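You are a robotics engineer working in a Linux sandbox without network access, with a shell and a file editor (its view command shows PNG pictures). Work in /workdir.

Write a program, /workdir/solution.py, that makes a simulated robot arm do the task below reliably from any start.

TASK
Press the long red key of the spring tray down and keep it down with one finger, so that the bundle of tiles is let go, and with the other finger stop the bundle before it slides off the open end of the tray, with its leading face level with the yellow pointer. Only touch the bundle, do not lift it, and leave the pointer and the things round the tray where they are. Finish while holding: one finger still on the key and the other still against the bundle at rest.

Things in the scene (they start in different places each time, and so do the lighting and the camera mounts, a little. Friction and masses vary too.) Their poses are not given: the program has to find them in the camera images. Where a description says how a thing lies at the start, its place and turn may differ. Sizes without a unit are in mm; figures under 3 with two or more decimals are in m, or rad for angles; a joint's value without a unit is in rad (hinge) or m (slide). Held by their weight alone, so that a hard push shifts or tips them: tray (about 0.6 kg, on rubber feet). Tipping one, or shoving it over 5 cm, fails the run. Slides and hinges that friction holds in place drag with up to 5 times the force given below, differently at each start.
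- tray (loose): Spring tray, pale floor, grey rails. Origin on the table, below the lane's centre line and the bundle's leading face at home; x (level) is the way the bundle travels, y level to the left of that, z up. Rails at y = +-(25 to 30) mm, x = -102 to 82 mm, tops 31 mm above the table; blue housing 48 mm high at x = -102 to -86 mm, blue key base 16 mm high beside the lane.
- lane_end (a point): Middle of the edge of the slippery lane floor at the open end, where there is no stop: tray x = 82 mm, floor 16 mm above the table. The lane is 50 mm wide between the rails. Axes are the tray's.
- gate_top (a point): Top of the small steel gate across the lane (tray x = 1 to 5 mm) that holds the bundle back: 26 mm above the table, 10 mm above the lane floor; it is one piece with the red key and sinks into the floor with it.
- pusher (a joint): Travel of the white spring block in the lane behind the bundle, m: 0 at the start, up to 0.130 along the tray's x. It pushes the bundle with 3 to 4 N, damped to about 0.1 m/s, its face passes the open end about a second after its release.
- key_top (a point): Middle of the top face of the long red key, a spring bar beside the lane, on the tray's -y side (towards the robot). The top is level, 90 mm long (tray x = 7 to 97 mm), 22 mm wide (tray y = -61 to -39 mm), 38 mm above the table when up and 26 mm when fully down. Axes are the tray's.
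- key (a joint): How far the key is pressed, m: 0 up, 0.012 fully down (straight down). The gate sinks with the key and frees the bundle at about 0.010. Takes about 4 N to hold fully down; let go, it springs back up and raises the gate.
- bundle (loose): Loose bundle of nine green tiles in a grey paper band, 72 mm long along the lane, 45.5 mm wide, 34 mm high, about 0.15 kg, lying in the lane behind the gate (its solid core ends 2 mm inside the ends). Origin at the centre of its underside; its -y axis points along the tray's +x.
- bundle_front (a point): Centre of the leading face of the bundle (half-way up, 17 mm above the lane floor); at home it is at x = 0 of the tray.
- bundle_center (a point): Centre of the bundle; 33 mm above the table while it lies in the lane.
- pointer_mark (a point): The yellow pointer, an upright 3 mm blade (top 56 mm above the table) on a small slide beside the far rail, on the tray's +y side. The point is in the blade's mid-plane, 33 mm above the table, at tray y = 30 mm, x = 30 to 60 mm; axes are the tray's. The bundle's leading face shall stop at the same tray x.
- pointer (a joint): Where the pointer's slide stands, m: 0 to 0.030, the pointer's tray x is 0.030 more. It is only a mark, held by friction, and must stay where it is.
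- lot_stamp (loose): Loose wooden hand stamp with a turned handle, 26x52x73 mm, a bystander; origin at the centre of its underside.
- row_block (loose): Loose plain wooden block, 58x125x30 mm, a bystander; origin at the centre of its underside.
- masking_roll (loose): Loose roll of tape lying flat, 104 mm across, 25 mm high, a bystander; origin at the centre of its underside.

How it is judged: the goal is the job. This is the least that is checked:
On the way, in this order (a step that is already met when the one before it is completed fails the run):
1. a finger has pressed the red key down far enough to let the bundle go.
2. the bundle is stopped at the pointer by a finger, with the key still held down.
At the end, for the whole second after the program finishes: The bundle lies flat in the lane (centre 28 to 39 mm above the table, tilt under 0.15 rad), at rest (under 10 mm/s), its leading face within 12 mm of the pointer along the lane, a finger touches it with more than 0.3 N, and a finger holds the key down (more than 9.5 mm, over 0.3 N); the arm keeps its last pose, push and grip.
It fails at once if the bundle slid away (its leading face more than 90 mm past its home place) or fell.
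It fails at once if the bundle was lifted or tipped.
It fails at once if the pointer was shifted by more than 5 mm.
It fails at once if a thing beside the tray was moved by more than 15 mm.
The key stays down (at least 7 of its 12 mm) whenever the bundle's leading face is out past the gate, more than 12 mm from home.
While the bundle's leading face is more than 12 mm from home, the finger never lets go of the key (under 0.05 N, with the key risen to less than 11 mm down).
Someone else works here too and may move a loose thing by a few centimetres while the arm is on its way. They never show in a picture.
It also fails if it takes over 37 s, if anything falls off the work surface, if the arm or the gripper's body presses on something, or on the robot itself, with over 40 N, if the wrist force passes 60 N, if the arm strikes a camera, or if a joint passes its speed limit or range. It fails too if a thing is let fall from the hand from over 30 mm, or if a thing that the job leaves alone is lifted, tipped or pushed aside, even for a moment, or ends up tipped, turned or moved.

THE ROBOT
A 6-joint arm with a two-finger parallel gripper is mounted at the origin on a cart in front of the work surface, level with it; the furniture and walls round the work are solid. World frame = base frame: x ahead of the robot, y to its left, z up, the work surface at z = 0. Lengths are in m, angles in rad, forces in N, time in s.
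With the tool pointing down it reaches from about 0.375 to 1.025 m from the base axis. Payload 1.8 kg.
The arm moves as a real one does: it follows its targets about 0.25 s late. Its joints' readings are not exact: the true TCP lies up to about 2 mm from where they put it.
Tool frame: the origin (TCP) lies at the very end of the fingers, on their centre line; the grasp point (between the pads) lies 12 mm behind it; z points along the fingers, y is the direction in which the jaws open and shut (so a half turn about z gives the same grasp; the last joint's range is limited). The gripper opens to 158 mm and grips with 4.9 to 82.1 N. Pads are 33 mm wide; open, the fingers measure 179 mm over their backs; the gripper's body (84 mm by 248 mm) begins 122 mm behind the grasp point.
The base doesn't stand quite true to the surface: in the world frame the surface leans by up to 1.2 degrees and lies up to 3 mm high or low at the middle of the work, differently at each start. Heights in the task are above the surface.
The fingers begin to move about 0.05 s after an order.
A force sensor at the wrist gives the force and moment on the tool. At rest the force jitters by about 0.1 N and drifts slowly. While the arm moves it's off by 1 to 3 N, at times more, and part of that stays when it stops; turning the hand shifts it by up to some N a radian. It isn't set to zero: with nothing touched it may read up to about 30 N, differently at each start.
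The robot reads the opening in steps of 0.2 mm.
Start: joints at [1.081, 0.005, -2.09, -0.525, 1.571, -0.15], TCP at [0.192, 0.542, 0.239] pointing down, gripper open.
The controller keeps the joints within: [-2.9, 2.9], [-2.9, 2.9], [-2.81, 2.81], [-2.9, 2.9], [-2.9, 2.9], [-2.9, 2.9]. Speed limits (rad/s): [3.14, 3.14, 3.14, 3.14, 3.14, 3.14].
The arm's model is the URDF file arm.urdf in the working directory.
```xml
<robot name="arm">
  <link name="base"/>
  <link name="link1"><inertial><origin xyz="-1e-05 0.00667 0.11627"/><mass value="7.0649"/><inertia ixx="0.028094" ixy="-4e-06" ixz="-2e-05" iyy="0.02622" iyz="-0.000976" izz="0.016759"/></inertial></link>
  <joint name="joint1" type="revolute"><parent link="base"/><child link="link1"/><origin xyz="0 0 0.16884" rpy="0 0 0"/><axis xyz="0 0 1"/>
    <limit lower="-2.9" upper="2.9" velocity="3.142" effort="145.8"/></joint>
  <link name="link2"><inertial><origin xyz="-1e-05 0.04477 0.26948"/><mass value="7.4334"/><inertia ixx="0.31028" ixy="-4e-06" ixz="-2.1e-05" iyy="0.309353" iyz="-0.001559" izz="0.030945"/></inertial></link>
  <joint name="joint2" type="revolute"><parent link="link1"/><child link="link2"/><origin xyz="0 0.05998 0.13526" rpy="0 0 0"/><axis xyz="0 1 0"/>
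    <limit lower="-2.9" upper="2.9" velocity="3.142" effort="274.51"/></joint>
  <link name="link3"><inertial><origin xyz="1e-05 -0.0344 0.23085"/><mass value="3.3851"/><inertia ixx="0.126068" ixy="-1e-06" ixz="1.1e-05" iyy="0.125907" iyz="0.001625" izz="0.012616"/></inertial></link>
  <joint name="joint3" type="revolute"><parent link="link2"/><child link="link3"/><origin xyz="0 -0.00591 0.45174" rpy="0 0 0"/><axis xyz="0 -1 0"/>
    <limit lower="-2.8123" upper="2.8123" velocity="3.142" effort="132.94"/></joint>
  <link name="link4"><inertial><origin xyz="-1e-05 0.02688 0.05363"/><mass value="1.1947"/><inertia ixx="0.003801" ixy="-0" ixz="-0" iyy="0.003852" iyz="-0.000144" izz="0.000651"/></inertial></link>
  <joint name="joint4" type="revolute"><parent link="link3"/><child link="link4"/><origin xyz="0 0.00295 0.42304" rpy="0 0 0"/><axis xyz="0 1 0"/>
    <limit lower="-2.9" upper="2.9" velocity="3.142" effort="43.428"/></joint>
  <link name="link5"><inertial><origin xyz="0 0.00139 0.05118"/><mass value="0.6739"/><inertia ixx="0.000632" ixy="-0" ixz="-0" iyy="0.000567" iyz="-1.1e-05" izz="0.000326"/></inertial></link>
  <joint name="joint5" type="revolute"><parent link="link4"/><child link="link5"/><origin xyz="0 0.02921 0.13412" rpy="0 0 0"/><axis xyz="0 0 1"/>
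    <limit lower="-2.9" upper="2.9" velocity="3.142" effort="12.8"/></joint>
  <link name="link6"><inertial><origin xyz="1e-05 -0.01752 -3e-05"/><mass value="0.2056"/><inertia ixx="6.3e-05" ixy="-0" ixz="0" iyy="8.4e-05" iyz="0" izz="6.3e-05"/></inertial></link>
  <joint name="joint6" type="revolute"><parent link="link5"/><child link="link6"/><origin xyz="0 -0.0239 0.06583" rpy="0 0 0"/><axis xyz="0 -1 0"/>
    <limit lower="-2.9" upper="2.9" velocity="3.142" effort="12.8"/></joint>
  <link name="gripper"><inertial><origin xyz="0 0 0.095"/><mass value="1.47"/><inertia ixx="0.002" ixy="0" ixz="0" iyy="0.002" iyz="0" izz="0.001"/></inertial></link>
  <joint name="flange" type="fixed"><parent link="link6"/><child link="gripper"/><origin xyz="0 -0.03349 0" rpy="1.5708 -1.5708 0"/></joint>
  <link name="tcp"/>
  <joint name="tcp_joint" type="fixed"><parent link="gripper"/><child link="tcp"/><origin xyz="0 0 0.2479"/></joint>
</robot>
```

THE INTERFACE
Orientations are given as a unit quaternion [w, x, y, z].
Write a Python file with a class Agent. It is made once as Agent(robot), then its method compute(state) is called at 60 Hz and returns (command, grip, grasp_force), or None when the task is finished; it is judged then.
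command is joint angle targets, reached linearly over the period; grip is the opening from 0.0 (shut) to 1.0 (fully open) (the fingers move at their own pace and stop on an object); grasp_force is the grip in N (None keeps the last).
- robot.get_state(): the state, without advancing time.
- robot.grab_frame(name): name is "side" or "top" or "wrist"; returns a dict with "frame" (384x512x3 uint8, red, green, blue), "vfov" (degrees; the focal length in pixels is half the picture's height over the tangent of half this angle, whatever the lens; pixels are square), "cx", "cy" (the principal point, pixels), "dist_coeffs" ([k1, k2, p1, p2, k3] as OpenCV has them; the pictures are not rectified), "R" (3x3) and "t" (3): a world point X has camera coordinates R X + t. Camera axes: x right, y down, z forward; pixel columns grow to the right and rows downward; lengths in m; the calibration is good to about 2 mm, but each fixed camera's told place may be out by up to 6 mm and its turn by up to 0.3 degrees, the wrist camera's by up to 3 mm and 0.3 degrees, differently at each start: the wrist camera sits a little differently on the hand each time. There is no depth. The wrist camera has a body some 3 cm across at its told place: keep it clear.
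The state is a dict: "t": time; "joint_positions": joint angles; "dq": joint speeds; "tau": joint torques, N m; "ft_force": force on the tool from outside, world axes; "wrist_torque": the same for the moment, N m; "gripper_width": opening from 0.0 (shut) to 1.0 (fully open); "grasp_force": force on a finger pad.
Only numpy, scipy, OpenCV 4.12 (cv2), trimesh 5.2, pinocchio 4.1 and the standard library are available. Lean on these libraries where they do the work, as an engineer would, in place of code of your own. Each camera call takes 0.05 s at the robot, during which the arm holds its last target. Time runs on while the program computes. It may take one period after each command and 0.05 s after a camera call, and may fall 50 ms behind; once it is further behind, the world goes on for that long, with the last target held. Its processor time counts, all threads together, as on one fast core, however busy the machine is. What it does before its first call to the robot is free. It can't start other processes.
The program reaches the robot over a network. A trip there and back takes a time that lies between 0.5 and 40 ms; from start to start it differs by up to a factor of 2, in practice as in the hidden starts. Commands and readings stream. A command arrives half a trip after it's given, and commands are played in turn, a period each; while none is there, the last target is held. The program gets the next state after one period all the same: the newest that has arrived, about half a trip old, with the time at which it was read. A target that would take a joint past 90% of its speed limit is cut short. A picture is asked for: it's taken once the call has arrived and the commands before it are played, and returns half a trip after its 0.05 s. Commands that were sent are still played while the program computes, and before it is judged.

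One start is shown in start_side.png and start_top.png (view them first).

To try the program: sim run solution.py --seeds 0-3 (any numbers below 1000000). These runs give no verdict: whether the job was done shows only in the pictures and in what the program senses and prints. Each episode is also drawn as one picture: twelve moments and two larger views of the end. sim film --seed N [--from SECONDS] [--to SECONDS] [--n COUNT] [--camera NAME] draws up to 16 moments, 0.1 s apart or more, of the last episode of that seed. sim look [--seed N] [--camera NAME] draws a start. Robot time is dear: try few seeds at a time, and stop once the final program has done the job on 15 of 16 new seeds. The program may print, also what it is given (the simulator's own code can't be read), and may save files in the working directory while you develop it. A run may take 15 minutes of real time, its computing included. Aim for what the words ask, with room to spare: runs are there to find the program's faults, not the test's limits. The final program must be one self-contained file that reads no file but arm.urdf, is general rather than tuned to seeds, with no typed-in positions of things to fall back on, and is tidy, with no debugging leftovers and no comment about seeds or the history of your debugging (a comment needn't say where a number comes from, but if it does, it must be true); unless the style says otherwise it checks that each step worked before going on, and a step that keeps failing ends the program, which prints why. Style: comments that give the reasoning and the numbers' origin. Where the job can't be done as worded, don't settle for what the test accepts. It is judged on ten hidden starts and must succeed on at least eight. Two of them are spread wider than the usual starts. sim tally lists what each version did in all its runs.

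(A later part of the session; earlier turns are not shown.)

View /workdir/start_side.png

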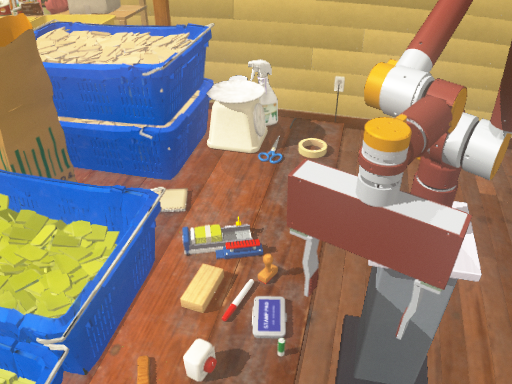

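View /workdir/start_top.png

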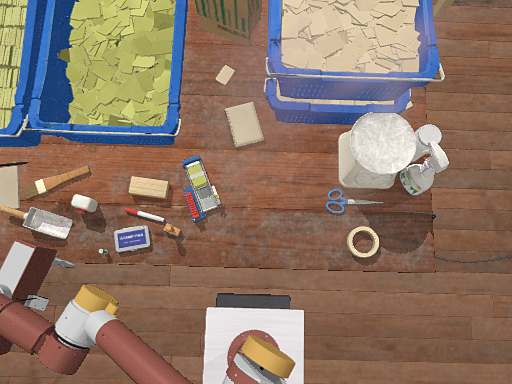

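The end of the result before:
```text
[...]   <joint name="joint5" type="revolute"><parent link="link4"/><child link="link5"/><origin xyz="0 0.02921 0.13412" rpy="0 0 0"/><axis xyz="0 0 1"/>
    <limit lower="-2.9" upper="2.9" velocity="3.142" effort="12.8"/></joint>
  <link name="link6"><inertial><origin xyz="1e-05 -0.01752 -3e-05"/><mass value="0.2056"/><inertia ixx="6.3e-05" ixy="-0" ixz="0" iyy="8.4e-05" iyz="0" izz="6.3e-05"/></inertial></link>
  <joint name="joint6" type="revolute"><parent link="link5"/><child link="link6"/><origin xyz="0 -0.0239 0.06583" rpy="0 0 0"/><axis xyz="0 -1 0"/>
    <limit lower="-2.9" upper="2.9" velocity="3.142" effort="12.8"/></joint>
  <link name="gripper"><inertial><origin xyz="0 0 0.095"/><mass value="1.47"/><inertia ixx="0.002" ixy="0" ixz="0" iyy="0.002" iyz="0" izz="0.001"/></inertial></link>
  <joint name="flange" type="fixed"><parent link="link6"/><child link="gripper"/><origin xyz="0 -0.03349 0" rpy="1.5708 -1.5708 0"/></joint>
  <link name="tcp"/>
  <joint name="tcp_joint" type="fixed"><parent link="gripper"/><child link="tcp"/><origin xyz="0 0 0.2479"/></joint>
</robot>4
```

```bash
cd /workdir; for c in run look film tally; do sim $c --help; done; for s in 0 1 2 3 4 5; do sim look --seed $s --camera top; done; sim look --seed 0 --camera wrist; ls pics
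```

```text
usage: sim run [-h] [--seeds SEEDS] [--film] program

positional arguments:
  program

options:
  -h, --help     show this help message and exit
  --seeds SEEDS
  --film
usage: sim look [-h] [--seed SEED] [--camera CAMERA]

options:
  -h, --help       show this help message and exit
  --seed SEED
  --camera CAMERA
usage: sim film [-h] [--seed SEED] [--from START] [--to STOP] [--n N]
                [--camera CAMERA]

options:
  -h, --help       show this help message and exit
  --seed SEED
  --from START
  --to STOP
  --n N
  --camera CAMERA
usage: sim tally [-h] [program]

positional arguments:
  program

options:
  -h, --help  show this help message and exit
picture: /workdir/pics/look_1.png
picture: /workdir/pics/look_2.png
picture: /workdir/pics/look_3.png
picture: /workdir/pics/look_4.png
picture: /workdir/pics/look_5.png
picture: /workdir/pics/look_6.png
picture: /workdir/pics/look_7.png
look_1.png
look_2.png
look_3.png
look_4.png
look_5.png
look_6.png
look_7.png
```

```bash
cd /workdir; python3 -c "
import cv2,numpy as np
im=[cv2.imread(f'pics/look_{i}.png') for i in range(1,8)]
print([i.shape for i in im])
cv2.imwrite('m.png',np.vstack([np.hstack(im[:3]),np.hstack(im[3:6])]))
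a=cv2.imread('start_top.png')[140:240,150:250];b=cv2.imread('start_side.png')[195:295,170:290]
cv2.imwrite('z.png',np.hstack([cv2.resize(x,None,fx=7,fy=7,interpolation=cv2.INTER_CUBIC) for x in (a,b)]))
"
```

View /workdir/m.png

View /workdir/z.png

View /workdir/pics/look_7.png

```text
[(384, 512, 3), (384, 512, 3), (384, 512, 3), (384, 512, 3), (384, 512, 3), (384, 512, 3), (384, 512, 3)]
```

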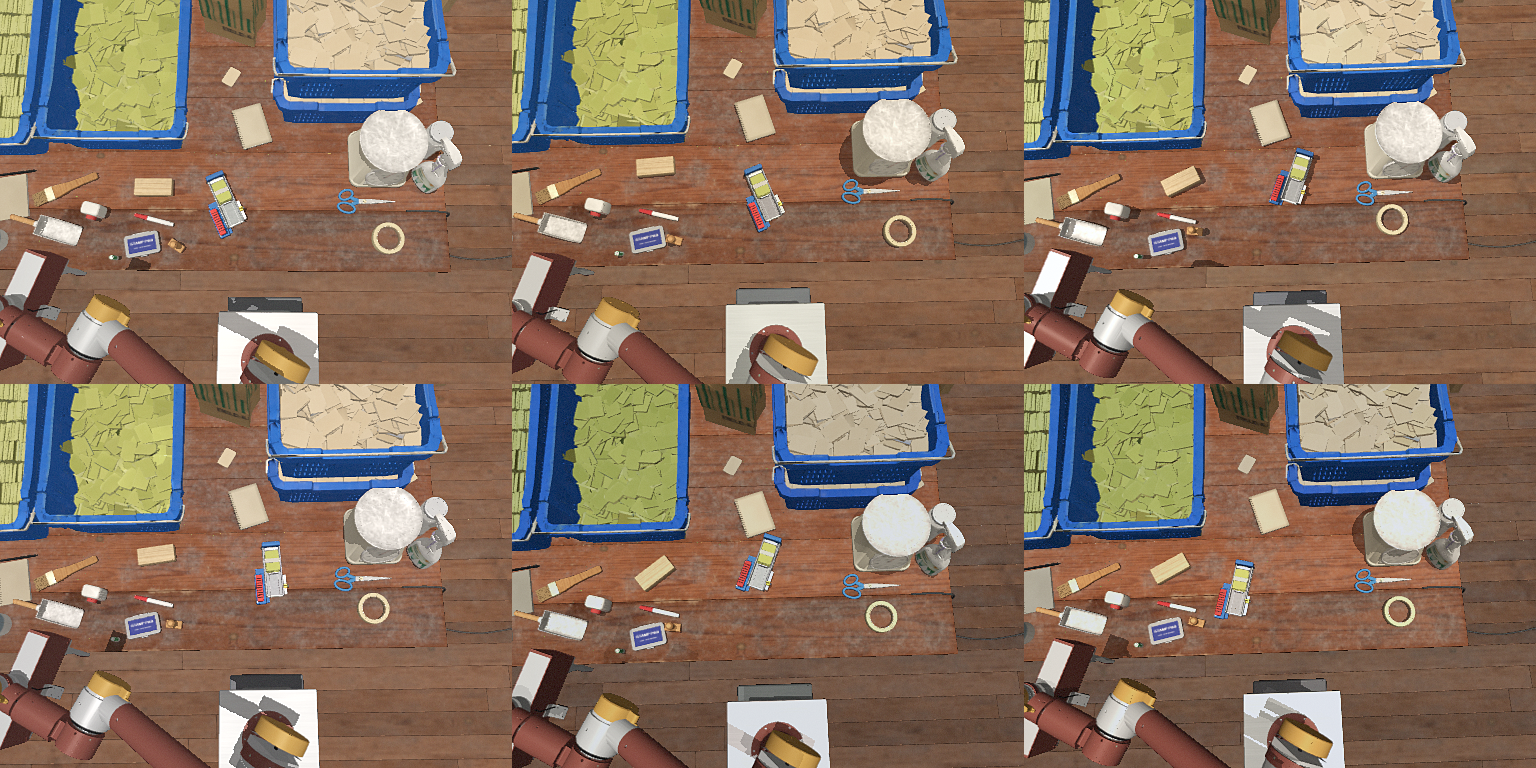

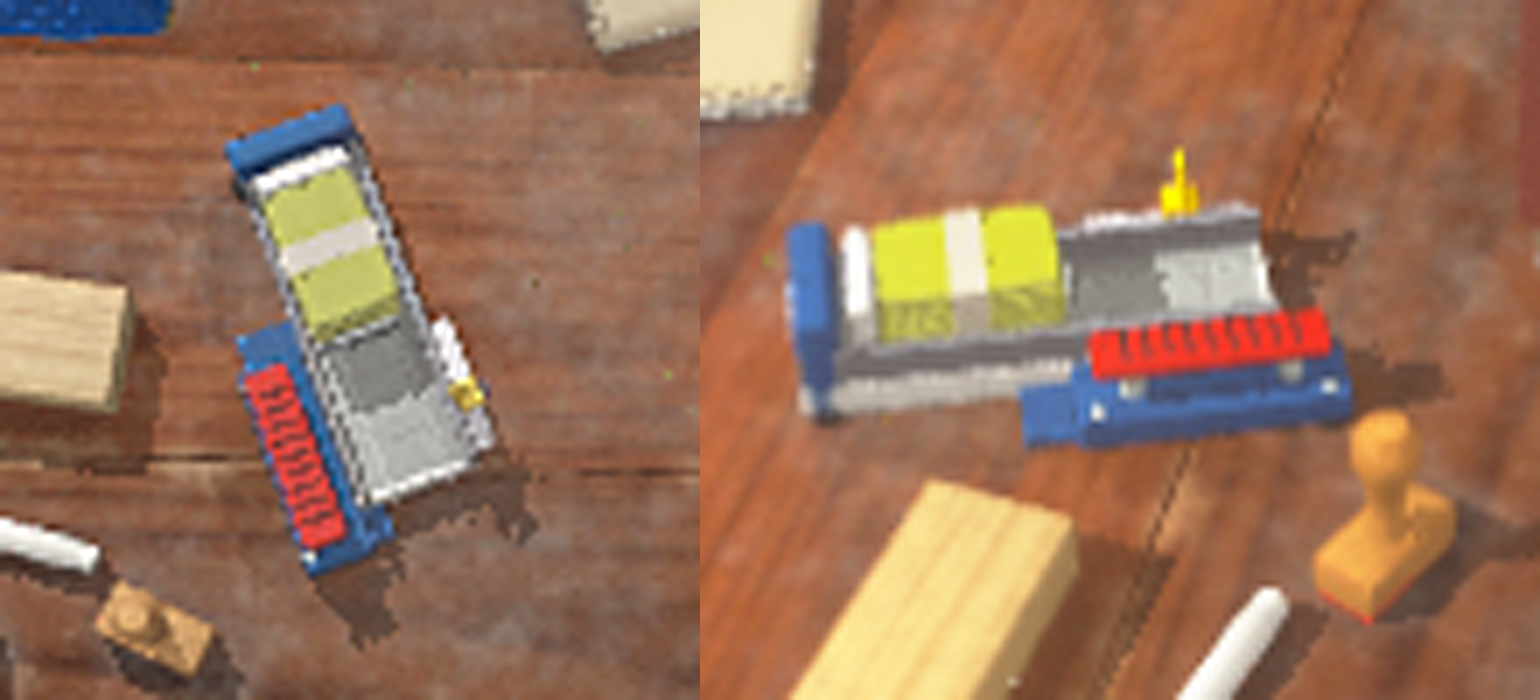

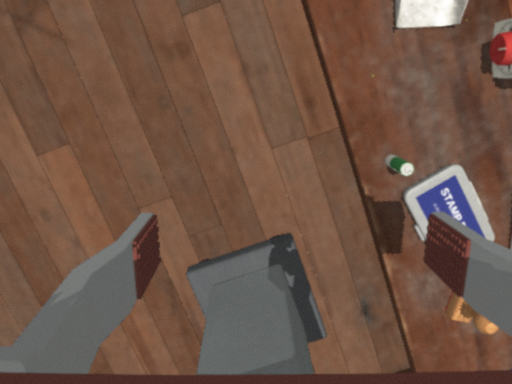

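```bash
cd /workdir; mkdir -p d; cat > probe0.py <<'E'
import numpy as np, pickle, pinocchio as pin
np.set_printoptions(precision=4,suppress=True)
class Agent:
    def __init__(s,r):
        m=pin.buildModelFromUrdf('arm.urdf');d=m.createData()
        st=r.get_state();print(st)
        pin.framesForwardKinematics(m,d,np.array(st['joint_positions']));T=d.oMf[m.getFrameId('tcp')].homogeneous;print(T)
        F={}
        for n in('side','top','wrist'):
            f=F[n]=r.grab_frame(n);print(n,{k:v for k,v in f.items() if k!='frame'})
            R=np.array(f['R']);C=-R.T@np.array(f['t']);print('C',C)
        print(T[:3,:3].T@R.T,T[:3,:3].T@(C-T[:3,3]))
        pickle.dump(F,open('d/p0.pkl','wb'))
    def compute(s,st): return None
E
sim run probe0.py --seeds 0
```

```text
seed 0: ran (1.49 s)
  peaks (forces smoothed over 0.04 s; joint_speed as a share of its limit): {'wrist_N': 0.11, 'joint_speed': 0.0}
  printed:
    {'t': 0.0, 'joint_positions': array([ 1.0805,  0.0055, -2.0905, -0.5183,  1.5709, -0.1505]), 'dq': array([-0.0023, -0.0006, -0.0005,  0.0003, -0.0051,  0.0003]), 'tau': array([ -0.0059, -38.5331,  30.8575,  -5.5267,  -0.0284,   0.0143]), 'ft_force': array([  8.1965,  15.737 , -26.3585]), 'wrist_torque': array([ 0.3976, -0.4884, -0.167 ]), 'grasp_force': 0.0, 'gripper_width': 0.9993222700785407}
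    [[ 0.3332  0.9428 -0.0033  0.1906]
     [ 0.9428 -0.3333 -0.006   0.5403]
     [-0.0068 -0.0012 -1.      0.2371]
     [ 0.      0.      0.      1.    ]]
    side {'vfov': 46.47627018210505, 'cx': 259.3760745070093, 'cy': 190.3079197415343, 'dist_coeffs': array([-0.1531,  0.    ,  0.    ,  0.    ,  0.    ]), 'R': array([[-0.9724, -0.2329, -0.0134],
           [-0.1228,  0.5598, -0.8195],
           [ 0.1983, -0.7952, -0.5729]]), 't': array([0.4818, 0.1077, 1.2655])}
    C [0.2307 1.0583 0.8198]
    top {'vfov': 50.903382382926885, 'cx': 259.382809481198, 'cy': 198.56865817262536, 'dist_coeffs': array([0.0006, 0.    , 0.    , 0.    , 0.    ]), 'R': array([[ 0.0026, -1.    , -0.0087],
           [-0.9811, -0.0008, -0.1935],
           [ 0.1935,  0.009 , -0.9811]]), 't': array([0.0275, 0.5162, 1.2722])}
    C [0.2602 0.0165 1.3483]
    wrist {'vfov': 50.51726347984528, 'cx': 252.14262432710407, 'cy': 190.3836597378438, 'dist_coeffs': array([-0.0441,  0.    ,  0.    ,  0.    ,  0.    ]), 'R': array([[ 0.943 , -0.3328, -0.0018],
           [-0.3219, -0.9135,  0.2488],
           [-0.0845, -0.2341, -0.9685]]), 't': array([0.0234, 0.5232, 0.6144])}
    C [0.1982 0.6295 0.4649]
    [[ 0.0005 -0.9702 -0.2423]
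     [ 1.      0.0007 -0.0005]
     [ 0.0007 -0.2423  0.9702]] [ 0.0851 -0.0228 -0.2284]
1 run
```

```bash
cd /workdir; cat > probe1.py <<'E'
import numpy as np, pickle, pinocchio as pin, cv2, time
from scipy.spatial.transform import Rotation as Rot
np.set_printoptions(precision=4,suppress=True)
def K(f):
    k=192/np.tan(np.radians(f['vfov'])/2);return np.array([[k,0,f['cx']],[0,k,f['cy']],[0,0,1]])
def back(f,uv,z):
    n=cv2.undistortPoints(np.array(uv,float).reshape(-1,1,2),K(f),f['dist_coeffs']).reshape(-1,2)
    d=np.c_[n,np.ones(len(n))]@f['R'];C=-f['R'].T@f['t'];return C+d*((z-C[2])/d[:,2:])
def proj(f,X): return cv2.projectPoints(X,cv2.Rodrigues(f['R'])[0],f['t'],K(f),f['dist_coeffs'])[0].reshape(-1,2)
def grid(x0,x1,y0,y1,z): return np.array([[x,y,z] for x in np.linspace(x0,x1,8) for y in np.linspace(y0,y1,3)])*1e-3
def find(f):
    h,s,v=cv2.split(cv2.cvtColor(f['frame'],cv2.COLOR_RGB2HSV))
    red=((h<5)|(h>172))&(s>150)&(v>90);gr=(h>27)&(h<48)&(s>70);bl=(h>98)&(h<120)&(s>110)
    n,l,st,c=cv2.connectedComponentsWithStats(cv2.dilate(red.astype('u1'),np.ones((3,3))));best=(0,)
    P=[(red,grid(12,92,-56,-44,38)),(gr,grid(-68,-4,-17,17,50)),(bl,grid(-98,-90,-22,22,48))]
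    for i in range(1,n):
        if st[i,4]<60: continue
        p=back(f,c[i],.038)[0]
        for y in np.radians(np.arange(0,360,3)):
            R=Rot.from_euler('z',y).as_matrix();o=p-R@[.052,-.05,.038];sc=1
            for m,g in P:
                u=np.round(proj(f,g@R.T+o)).astype(int);sc*=m[u[:,1].clip(0,383),u[:,0].clip(0,511)].mean()
                if sc==0:break
            if sc>best[0]:best=(sc,o,R)
    return best
class Agent:
    def __init__(s,r):
        s.m=pin.buildModelFromUrdf('arm.urdf');s.d=s.m.createData();s.r=r;s.f=s.m.getFrameId('tcp')
        s.st=r.get_state();s.q=np.array(s.st['joint_positions']);s.g=1.;s.gen=s.run();s.log=[];s.F=[]
    def fk(s,q):
        pin.framesForwardKinematics(s.m,s.d,q);return s.d.oMf[s.f].copy()
    def ik(s,T,q):
        for i in range(30):
            e=pin.log6(s.fk(q).actInv(T)).vector
            if np.linalg.norm(e)<1e-6:break
            q=q+np.linalg.solve(pin.computeFrameJacobian(s.m,s.d,q,s.f),e)
        return q
    def move(s,p,R,dur,wait=.7):
        A=s.fk(s.q);w=pin.log3(A.rotation.T@R);n=int(dur*60)
        for i in range(1,n+1):
            u=i/n;u=u**3*(10-15*u+6*u*u)
            s.q=s.ik(pin.SE3(A.rotation@pin.exp3(w*u),A.translation+u*(p-A.translation)),s.q);yield
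        for i in range(int(wait*60)):yield
    def snap(s,tag):
        F={n:s.r.grab_frame(n) for n in('wrist','side','top')};F['T']=s.fk(s.st['joint_positions']).homogeneous;F['st']=s.st;F['tag']=tag;s.F.append(F)
        print(tag,s.st['t'],F['T'][:3,3],s.fk(s.q).translation,s.st['ft_force'],s.q)
    def run(s):
        s.snap('start');sc,o,R=find(s.F[0]['top']);print(sc,o,R[:,0])
        Rt=R@np.diag([-1,1,-1.])
        yield from s.move(o+R@[.06,-.02,.24],Rt,3);s.snap('high')
        yield from s.move(o+R@[.03,-.02,.11],Rt,1.5);s.snap('mid')
        yield from s.move(o+R@[.06,-.023,.085],Rt,1.);s.snap('low')
        s.g=.04/.158
        yield from s.move(o+R@[.06,-.023,.085],Rt,1.5);s.snap('lowshut')
        s.g=0
        yield from s.move(o+R@[.06,-.023,.085],Rt,.5);s.snap('shut')
        s.g=.04/.158
        yield from s.move(o+R@[.06,-.023,.085],Rt@Rot.from_euler('z',1.57).as_matrix(),2);s.snap('turn')
        pickle.dump((s.F,s.log,o,R),open('d/p1_%d.pkl'%(o[0]*1e4),'wb'))
    def compute(s,st):
        s.st=st;s.log.append((st,s.q))
        try:next(s.gen)
        except StopIteration:return None
        return s.q,s.g,40
E
sim run probe1.py --seeds 0; ls d
python3 -c "
import pickle,cv2,glob,numpy as np
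F=pickle.load(open(glob.glob('d/p1*')[0],'rb'))[0]
im=[f['wrist']['frame'][...,::-1] for f in F[1:]]
cv2.imwrite('m.png',np.vstack([np.hstack(im[:3]),np.hstack(im[3:6])]))
cv2.imwrite('z.png',cv2.resize(im[2],None,fx=3,fy=3,interpolation=cv2.INTER_CUBIC))
cv2.imwrite('s.png',np.hstack([cv2.resize(F[i]['side']['frame'][100:300,150:330,::-1],None,fx=4,fy=4,interpolation=cv2.INTER_CUBIC) for i in (4,6)]))
"
```

View /workdir/m.png

View /workdir/z.png

View /workdir/s.png

```text
seed 0: ran (16.35 s)
  peaks (forces smoothed over 0.04 s; joint_speed as a share of its limit): {'wrist_N': 1.28, 'joint_speed': 0.45}
  printed:
    start 0.0 [0.1906 0.5403 0.2371] [0.1906 0.5403 0.2371] [  8.1965  15.737  -26.3585] [ 1.0805  0.0055 -2.0905 -0.5183  1.5709 -0.1505]
    0.65625 [0.5097 0.1399 0.    ] [-0.9135 -0.4067  0.    ]
    high 3.8833 [0.4467 0.1339 0.24  ] [0.4468 0.1337 0.24  ] [  8.4593  15.3496 -26.5619] [ 0.1049 -0.2619 -2.3121 -0.4795  1.5708 -0.314 ]
    mid 6.275 [0.4743 0.146  0.1102] [0.4742 0.1459 0.11  ] [  9.0219  15.4222 -26.6529] [ 0.1239  0.0793 -2.4216 -0.9301  1.5708 -0.295 ]
    low 8.1667 [0.4457 0.1364 0.0851] [0.4456 0.1365 0.085 ] [  9.2143  15.6723 -26.4917] [ 0.1111  0.0927 -2.5125 -1.0343  1.5708 -0.3078]
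    lowshut 10.5583 [0.4456 0.1364 0.085 ] [0.4456 0.1365 0.085 ] [  9.0789  15.603  -26.2707] [ 0.1111  0.0927 -2.5125 -1.0343  1.5708 -0.3078]
    shut 11.95 [0.4456 0.1364 0.085 ] [0.4456 0.1365 0.085 ] [  9.2075  15.5113 -26.5586] [ 0.1111  0.0927 -2.5125 -1.0343  1.5708 -0.3078]
    turn 14.8417 [0.4456 0.1365 0.085 ] [0.4456 0.1365 0.085 ] [  8.3849  13.4097 -26.522 ] [ 0.1111  0.0927 -2.5125 -1.0343  1.5708  1.2622]
seed 0 drawn, picture: /workdir/pics/film_2_0.png
1 run
p0.pkl
p1_5097.pkl
```

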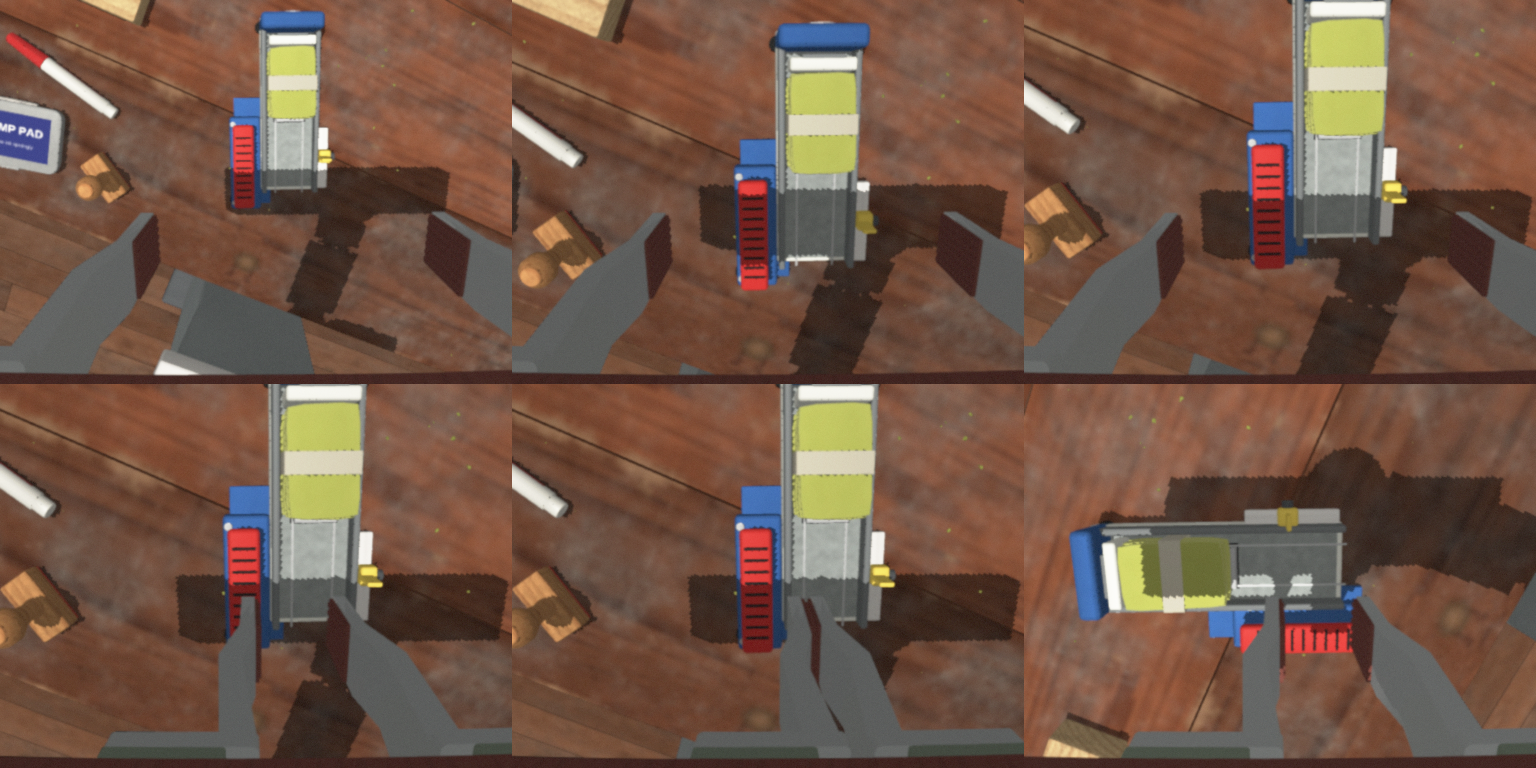

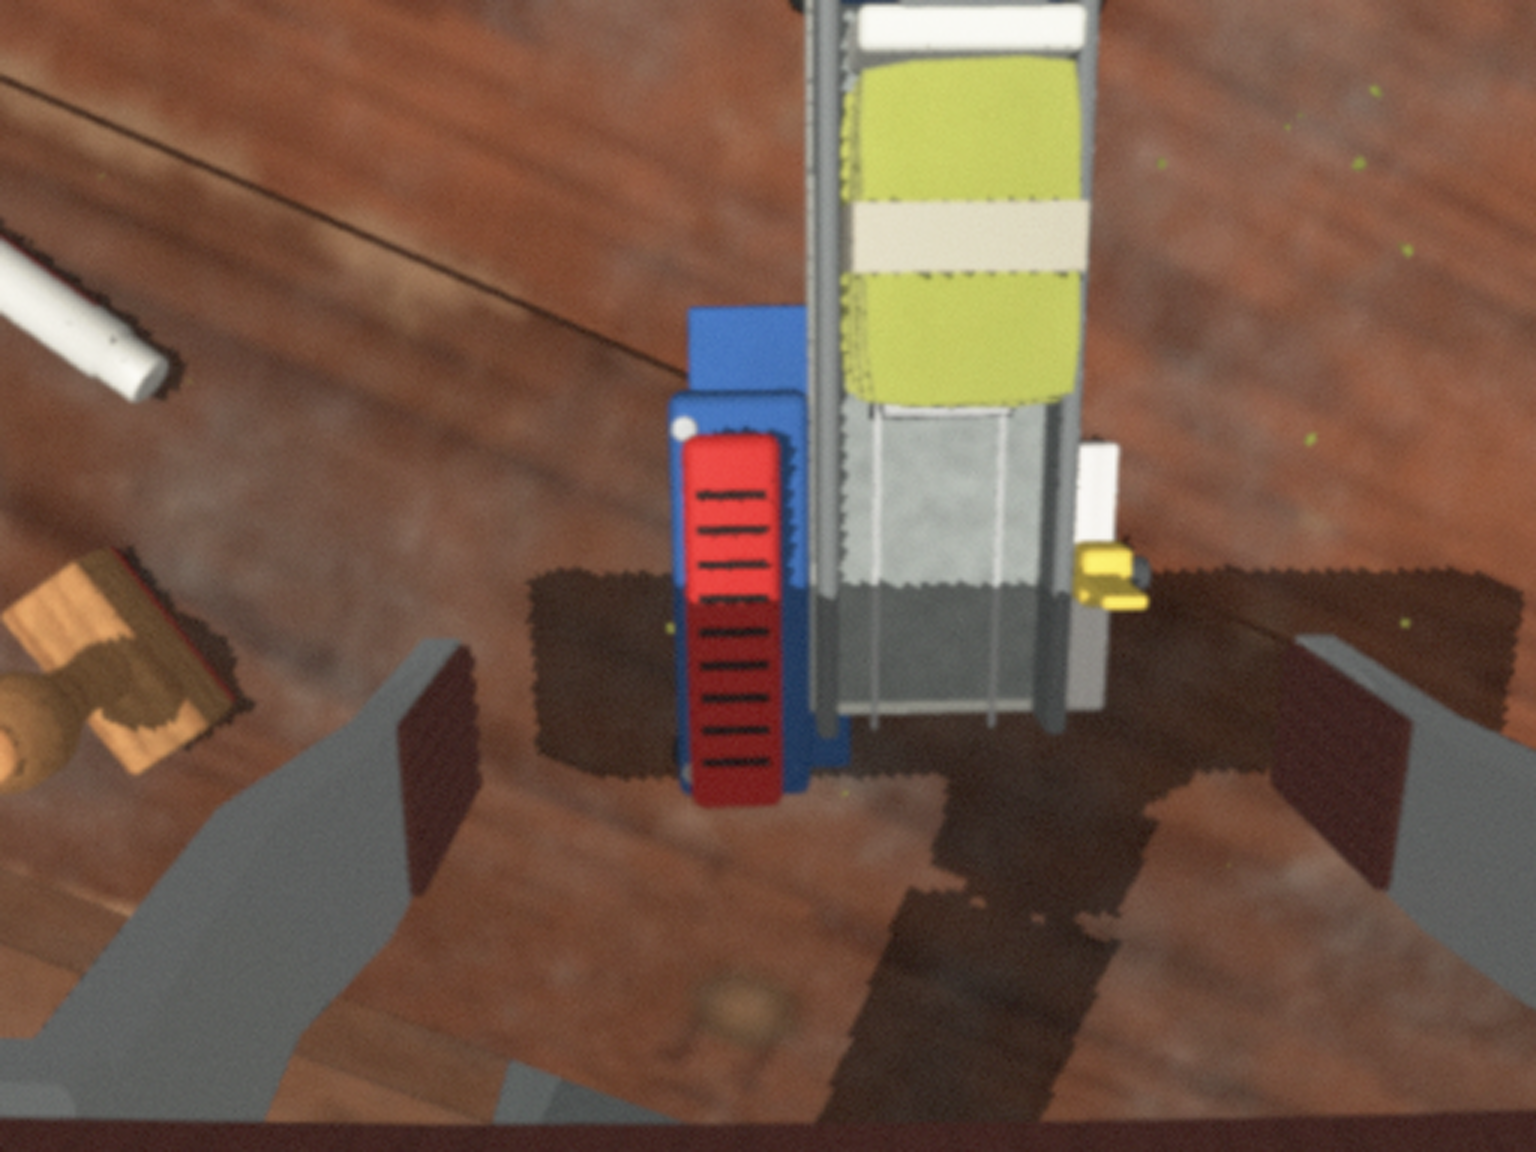

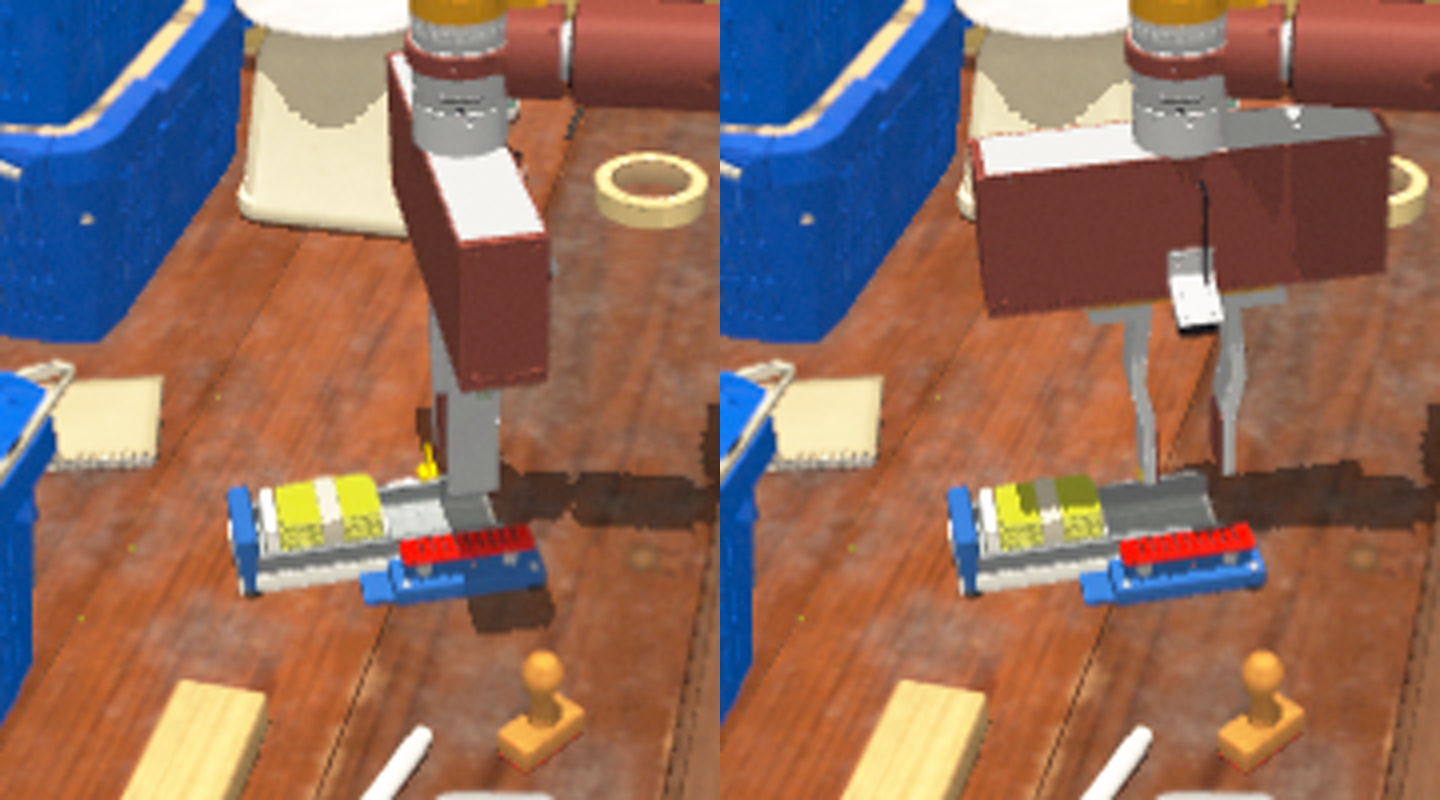

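```bash
cd /workdir; cat > a1.py <<'E'
import pickle,cv2,glob,numpy as np
from probe1 import *
F,log,o,R=pickle.load(open(glob.glob('d/p1*')[0],'rb'))
for f in F:
    w=f['wrist'];T=f['T'];C=-w['R'].T@w['t'];print(f['tag'],T[:3,:3].T@(C-T[:3,3]),f['st']['gripper_width']*158)
def crop(i,x,y,s=48,k=8): return cv2.resize(F[i]['wrist']['frame'][y-s//2:y+s//2,x-s//2:x+s//2,::-1],None,fx=k,fy=k,interpolation=cv2.INTER_CUBIC)
cv2.imwrite('z.png',np.vstack([np.hstack([crop(1,324,157),crop(2,354,222),crop(3,370,192),crop(6,264,134)]),np.hstack([crop(4,246,222),crop(2,282,36),crop(2,342,36),crop(6,225,250)])]))
ims=[]
for i in (2,3,6):
    h=cv2.cvtColor(F[i]['wrist']['frame'],cv2.COLOR_RGB2HSV);ims.append(np.vstack([cv2.applyColorMap(((h[...,0].astype(int)+20)%180*2).clip(0,255).astype('u1'),cv2.COLORMAP_TURBO),cv2.applyColorMap(h[...,1],cv2.COLORMAP_TURBO)]))
cv2.imwrite('m.png',np.hstack(ims))
im=F[3]['wrist']['frame'];h=cv2.cvtColor(im,cv2.COLOR_RGB2HSV)
for n,(x,y) in dict(key=(245,155),keysh=(245,260),blue=(250,115),green=(320,50),yel=(368,187),wood=(450,100),woodsh=(430,200),pad=(145,250),fing=(100,300),stamp=(15,205),groove=(245,176)).items():print(n,im[y,x],h[y,x])
print(F[2]['wrist']['frame'][222,354],cv2.cvtColor(F[2]['wrist']['frame'],cv2.COLOR_RGB2HSV)[222,354])
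E
python3 a1.py
```

View /workdir/z.png

View /workdir/m.png

```text
start [ 0.0851 -0.0228 -0.2283] 157.89291867240942
high [ 0.0851 -0.0228 -0.2283] 157.89291867240942
mid [ 0.0851 -0.0228 -0.2283] 157.89291867240942
low [ 0.0851 -0.0228 -0.2283] 157.89291867240942
lowshut [ 0.0851 -0.0228 -0.2283] 39.9933747149734
shut [ 0.0851 -0.0228 -0.2283] 0.462351152774259
turn [ 0.0851 -0.0227 -0.2283] 39.9933747149734
key [235  73  69] [  1 180 235]
keysh [120  34  30] [  1 191 120]
blue [ 71 119 191] [108 160 191]
green [201 206 102] [ 31 129 206]
yel [251 240 114] [ 28 139 251]
wood [126  92  74] [ 10 105 126]
woodsh [73 45 37] [  7 126  73]
pad [58 31 29] [  2 127  58]
fing [92 92 93] [120   3  93]
stamp [204 143  90] [ 14 143 204]
groove [69 47 45] [ 3 89 69]
[130 114  50] [ 24 157 130]
```

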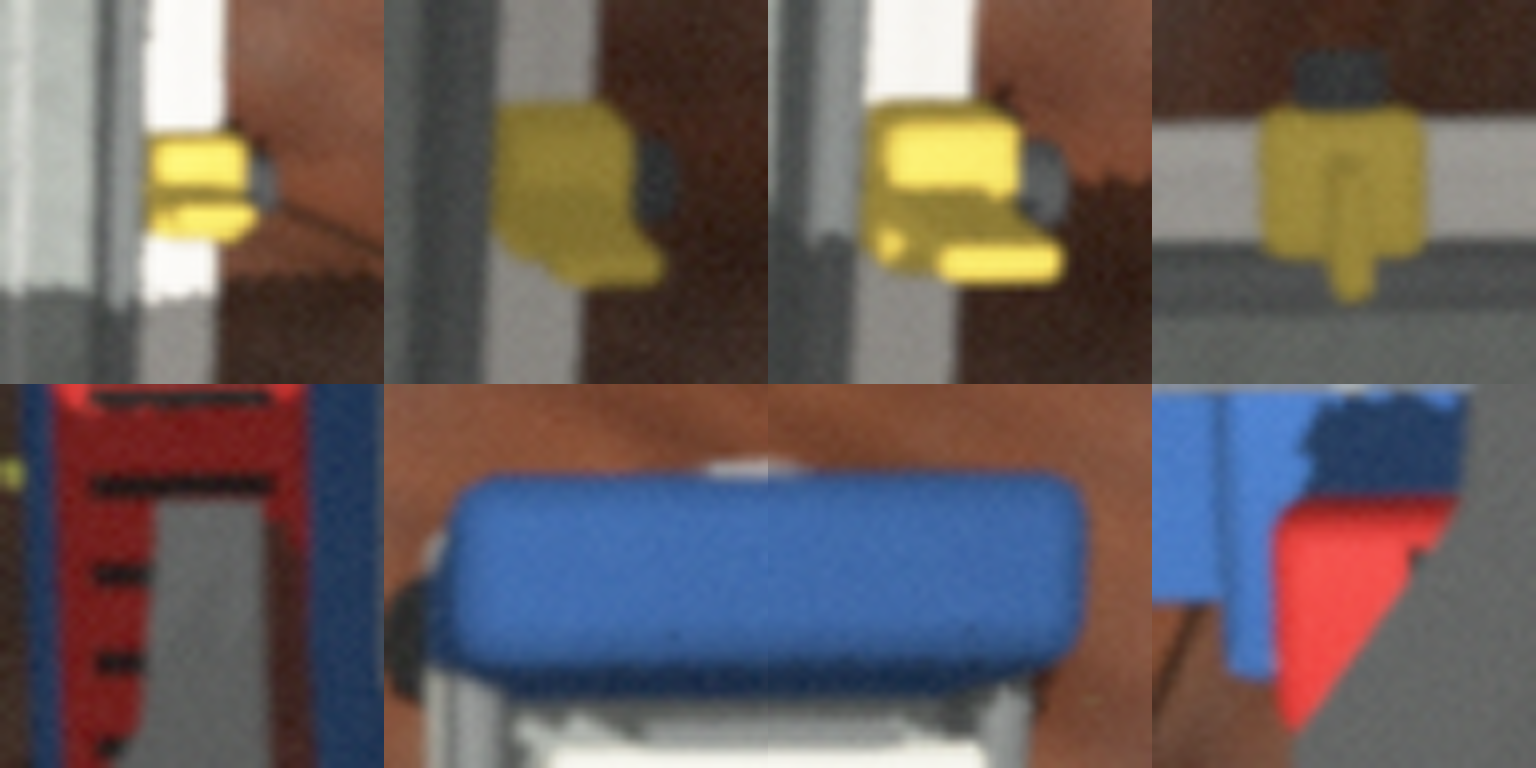

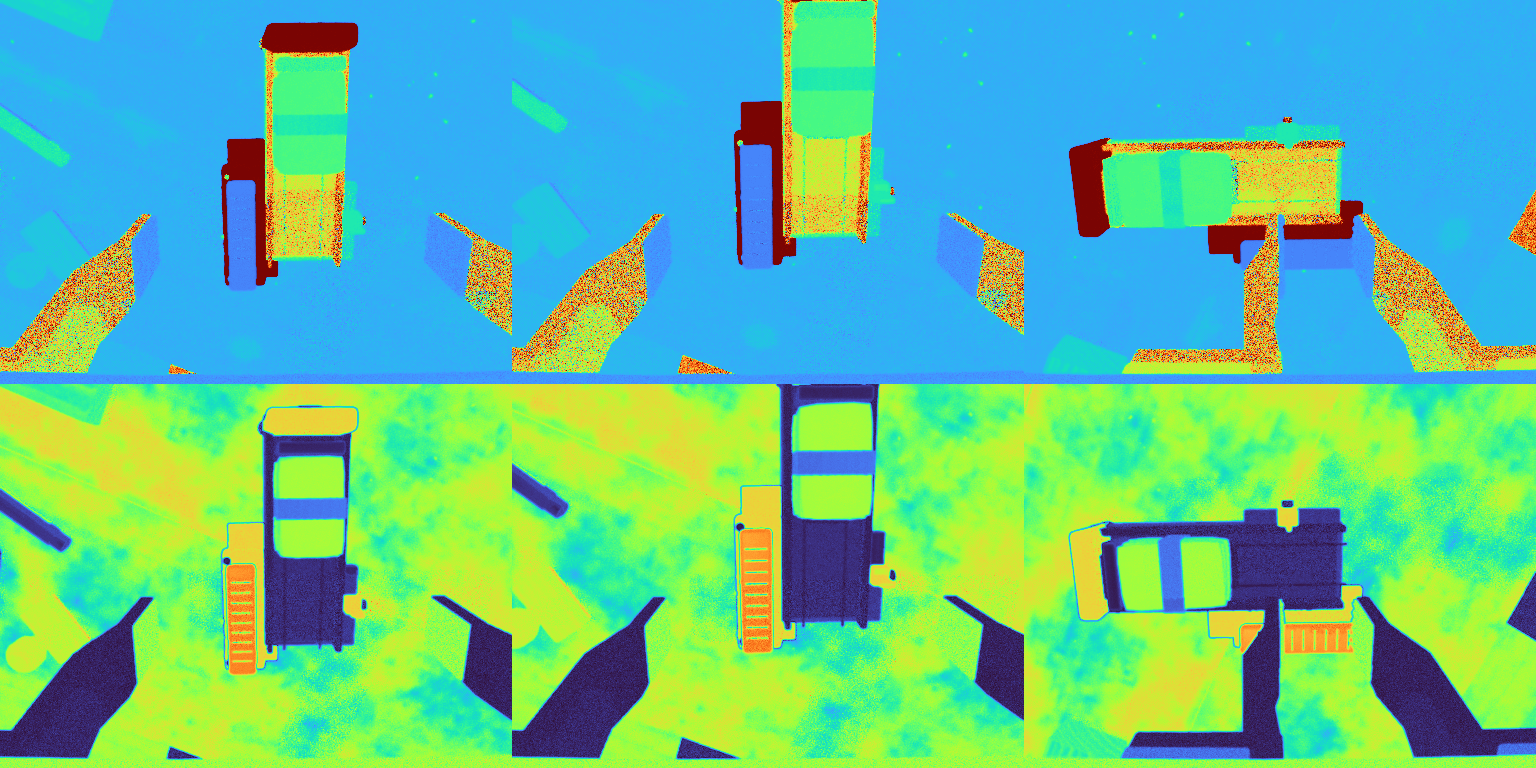

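```bash
cd /workdir; cat > a2.py <<'E'
import pickle,cv2,glob,numpy as np,itertools
from probe1 import *
from scipy.optimize import least_squares
from scipy.spatial import ConvexHull
F,log,o,R=pickle.load(open(glob.glob('d/p1*')[0],'rb'))
def masks(f):
    h,s,v=cv2.split(cv2.cvtColor(f['frame'],cv2.COLOR_RGB2HSV))
    return dict(red=((h<5)|(h>170))&(s>140)&(v>50),blue=(h>98)&(h<122)&(s>100),yg=(h>19)&(h<48)&(s>85))
def box(x0,x1,y0,y1,z0,z1): return np.array(list(itertools.product((x0,x1),(y0,y1),(z0,z1))))*1e-3
def cont(f,m,X):
    u=proj(f,X.mean(0)[None])[0];cs,_=cv2.findContours(m.astype('u1'),cv2.RETR_EXTERNAL,cv2.CHAIN_APPROX_NONE)
    return max(cs,key=lambda c:cv2.pointPolygonTest(c,tuple(u),True)).reshape(-1,2).astype(float)
def sd(f,X,c):
    e=ConvexHull(proj(f,X)).equations;return (c@e[:,:2].T+e[:,2]).max(1)+.5
W=lambda p,X:X@Rot.from_rotvec([p[4],p[5],0]).as_matrix().dot(Rot.from_euler('z',p[3]).as_matrix()).T+p[:3]
p0=np.r_[o,np.arctan2(R[1,0],R[0,0]),0,0]
def parts(d): return dict(red=box(7,97,-61,-39,d[0],38),blue=box(-102,-86,-d[1],d[1],d[2],48))
d0=[32,32,36]
obs=[]
for i,names in((1,'red blue'),(2,'red blue'),(3,'red'),(6,'blue')):
    f=F[i]['wrist'];M=masks(f)
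    for n in names.split(): obs.append((i,n,cont(f,M[n],W(p0,parts(d0)[n]))))
def cam(i,c):
    f=dict(F[i]['wrist']);f['t']=f['t']-f['R']@F[i]['T'][:3,:3]@np.r_[c,0]*1e-3;return f
def res(p): return np.concatenate([sd(cam(i,p[9:11]),W(p,parts(p[6:9])[n]),c) for i,n,c in obs]+[p[4:6]/.01])
r=least_squares(res,np.r_[p0,d0,0,0],loss='soft_l1',f_scale=.7,x_scale=[1e-3]*3+[.01]*3+[1]*5);p=r.x;print(p,np.std(r.fun))
for i in(1,2):
    ob=[x for x in obs if x[0]==i]
    r=least_squares(lambda q:np.concatenate([sd(cam(i,p[9:11]),W(np.r_[q,0,0],parts(p[6:9])[n]),c) for i,n,c in ob]),p0[:4],loss='soft_l1',f_scale=.7,x_scale=.001);print(i,r.x)
Rr=W(p,np.eye(3)).T-p[:3,None]
for i in(1,2,3,4,6):
    f=cam(i,p[9:11]);m=masks(f)['yg'];uv=np.argwhere(m)[:,::-1]
    for z,y0,y1,x0,x1 in((.056,26,50,15,70),(.05,-12,12,-85,15)):
        X=(back(f,uv,p[2]+z)-p[:3])@Rr*1e3;X=X[(X[:,1]>y0)&(X[:,1]<y1)&(X[:,0]>x0)&(X[:,0]<x1)];print(i,z,np.percentile(X[:,0],[0,1,50,97,99,100]),X[:,1].min(),X[:,1].max())
f=cam(4,p[9:11]);T=F[4]['T']
print((back(f,[[246-24+157/8-.5,222-24+118/8-.5],[246-24+268/8-.5,222-24+118/8-.5]],T[2,3])-T[:3,3])@T[:3,:3]*1e3)
ims=[]
for i in (1,2):
    f=cam(i,p[9:11]);im=cv2.resize(f['frame'][...,::-1],None,fx=4,fy=4,interpolation=cv2.INTER_CUBIC)
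    for X in list(parts(p[6:9]).values())+[box(-72,0,-22.7,22.7,50,50),box(-102,82,25,30,31,31),box(-102,82,-30,-25,31,31),box(1,5,-15,15,26,26)]:
        u=(proj(f,W(p,X))+.5)*4-.5;cv2.polylines(im,[cv2.convexHull(u.round().astype('i4'))],True,(0,255,0))
    ims.append(im[:1200,800:1560])
cv2.imwrite('z.png',np.hstack(ims))
E
python3 a2.py
```

View /workdir/z.png

```text
[ 0.507   0.142  -0.0001 -2.7086  0.0199  0.031  38.     31.2973 37.4084
  2.6597  0.3514] 1.247506888084639
1 [ 0.5073  0.1421  0.0003 -2.7072]
2 [ 0.5078  0.1412  0.002  -2.7052]
1 0.056 [31.6255 32.178  38.8118 45.0538 45.095  46.1328] 26.323078915579742 38.96922892270857
1 0.05 [-69.6881 -69.5462 -43.8897  -1.8099  -0.7736   0.2478] -11.99812690519632 11.986005542117226
2 0.056 [27.2652 27.9565 36.4397 44.3024 45.0284 45.0726] 26.00777442863431 40.658590536693296
2 0.05 [-69.9528 -69.3429 -43.5578  -1.5396  -0.1764   0.6094] -11.99972262140841 11.99518444478046
3 0.056 [29.4165 30.0236 38.1293 44.665  45.0266 45.0679] 26.016889336537186 41.5400109991586
3 0.05 [-70.2898 -69.733  -43.8627  -1.6571  -0.4001  -0.128 ] -11.99711392586899 11.989925830394835
4 0.056 [29.4853 30.0838 38.196  44.6965 45.0913 45.1327] 26.003381246382776 41.53256295786015
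4 0.05 [-70.6777 -69.6494 -44.2074  -1.5769  -0.321   -0.0498] -11.995968742534718 11.996596960735726
6 0.056 [37.9508 37.9845 44.8169 50.5374 50.5443 50.5479] 29.59041394171345 44.78413909700577
6 0.05 [-68.8517 -68.11   -23.7576   3.874    5.0383   5.7526] -11.993336929648914 11.93412275533241
[[ 17.5276 -28.9703  -0.0075]
 [ 17.533  -20.8359  -0.0057]]
```

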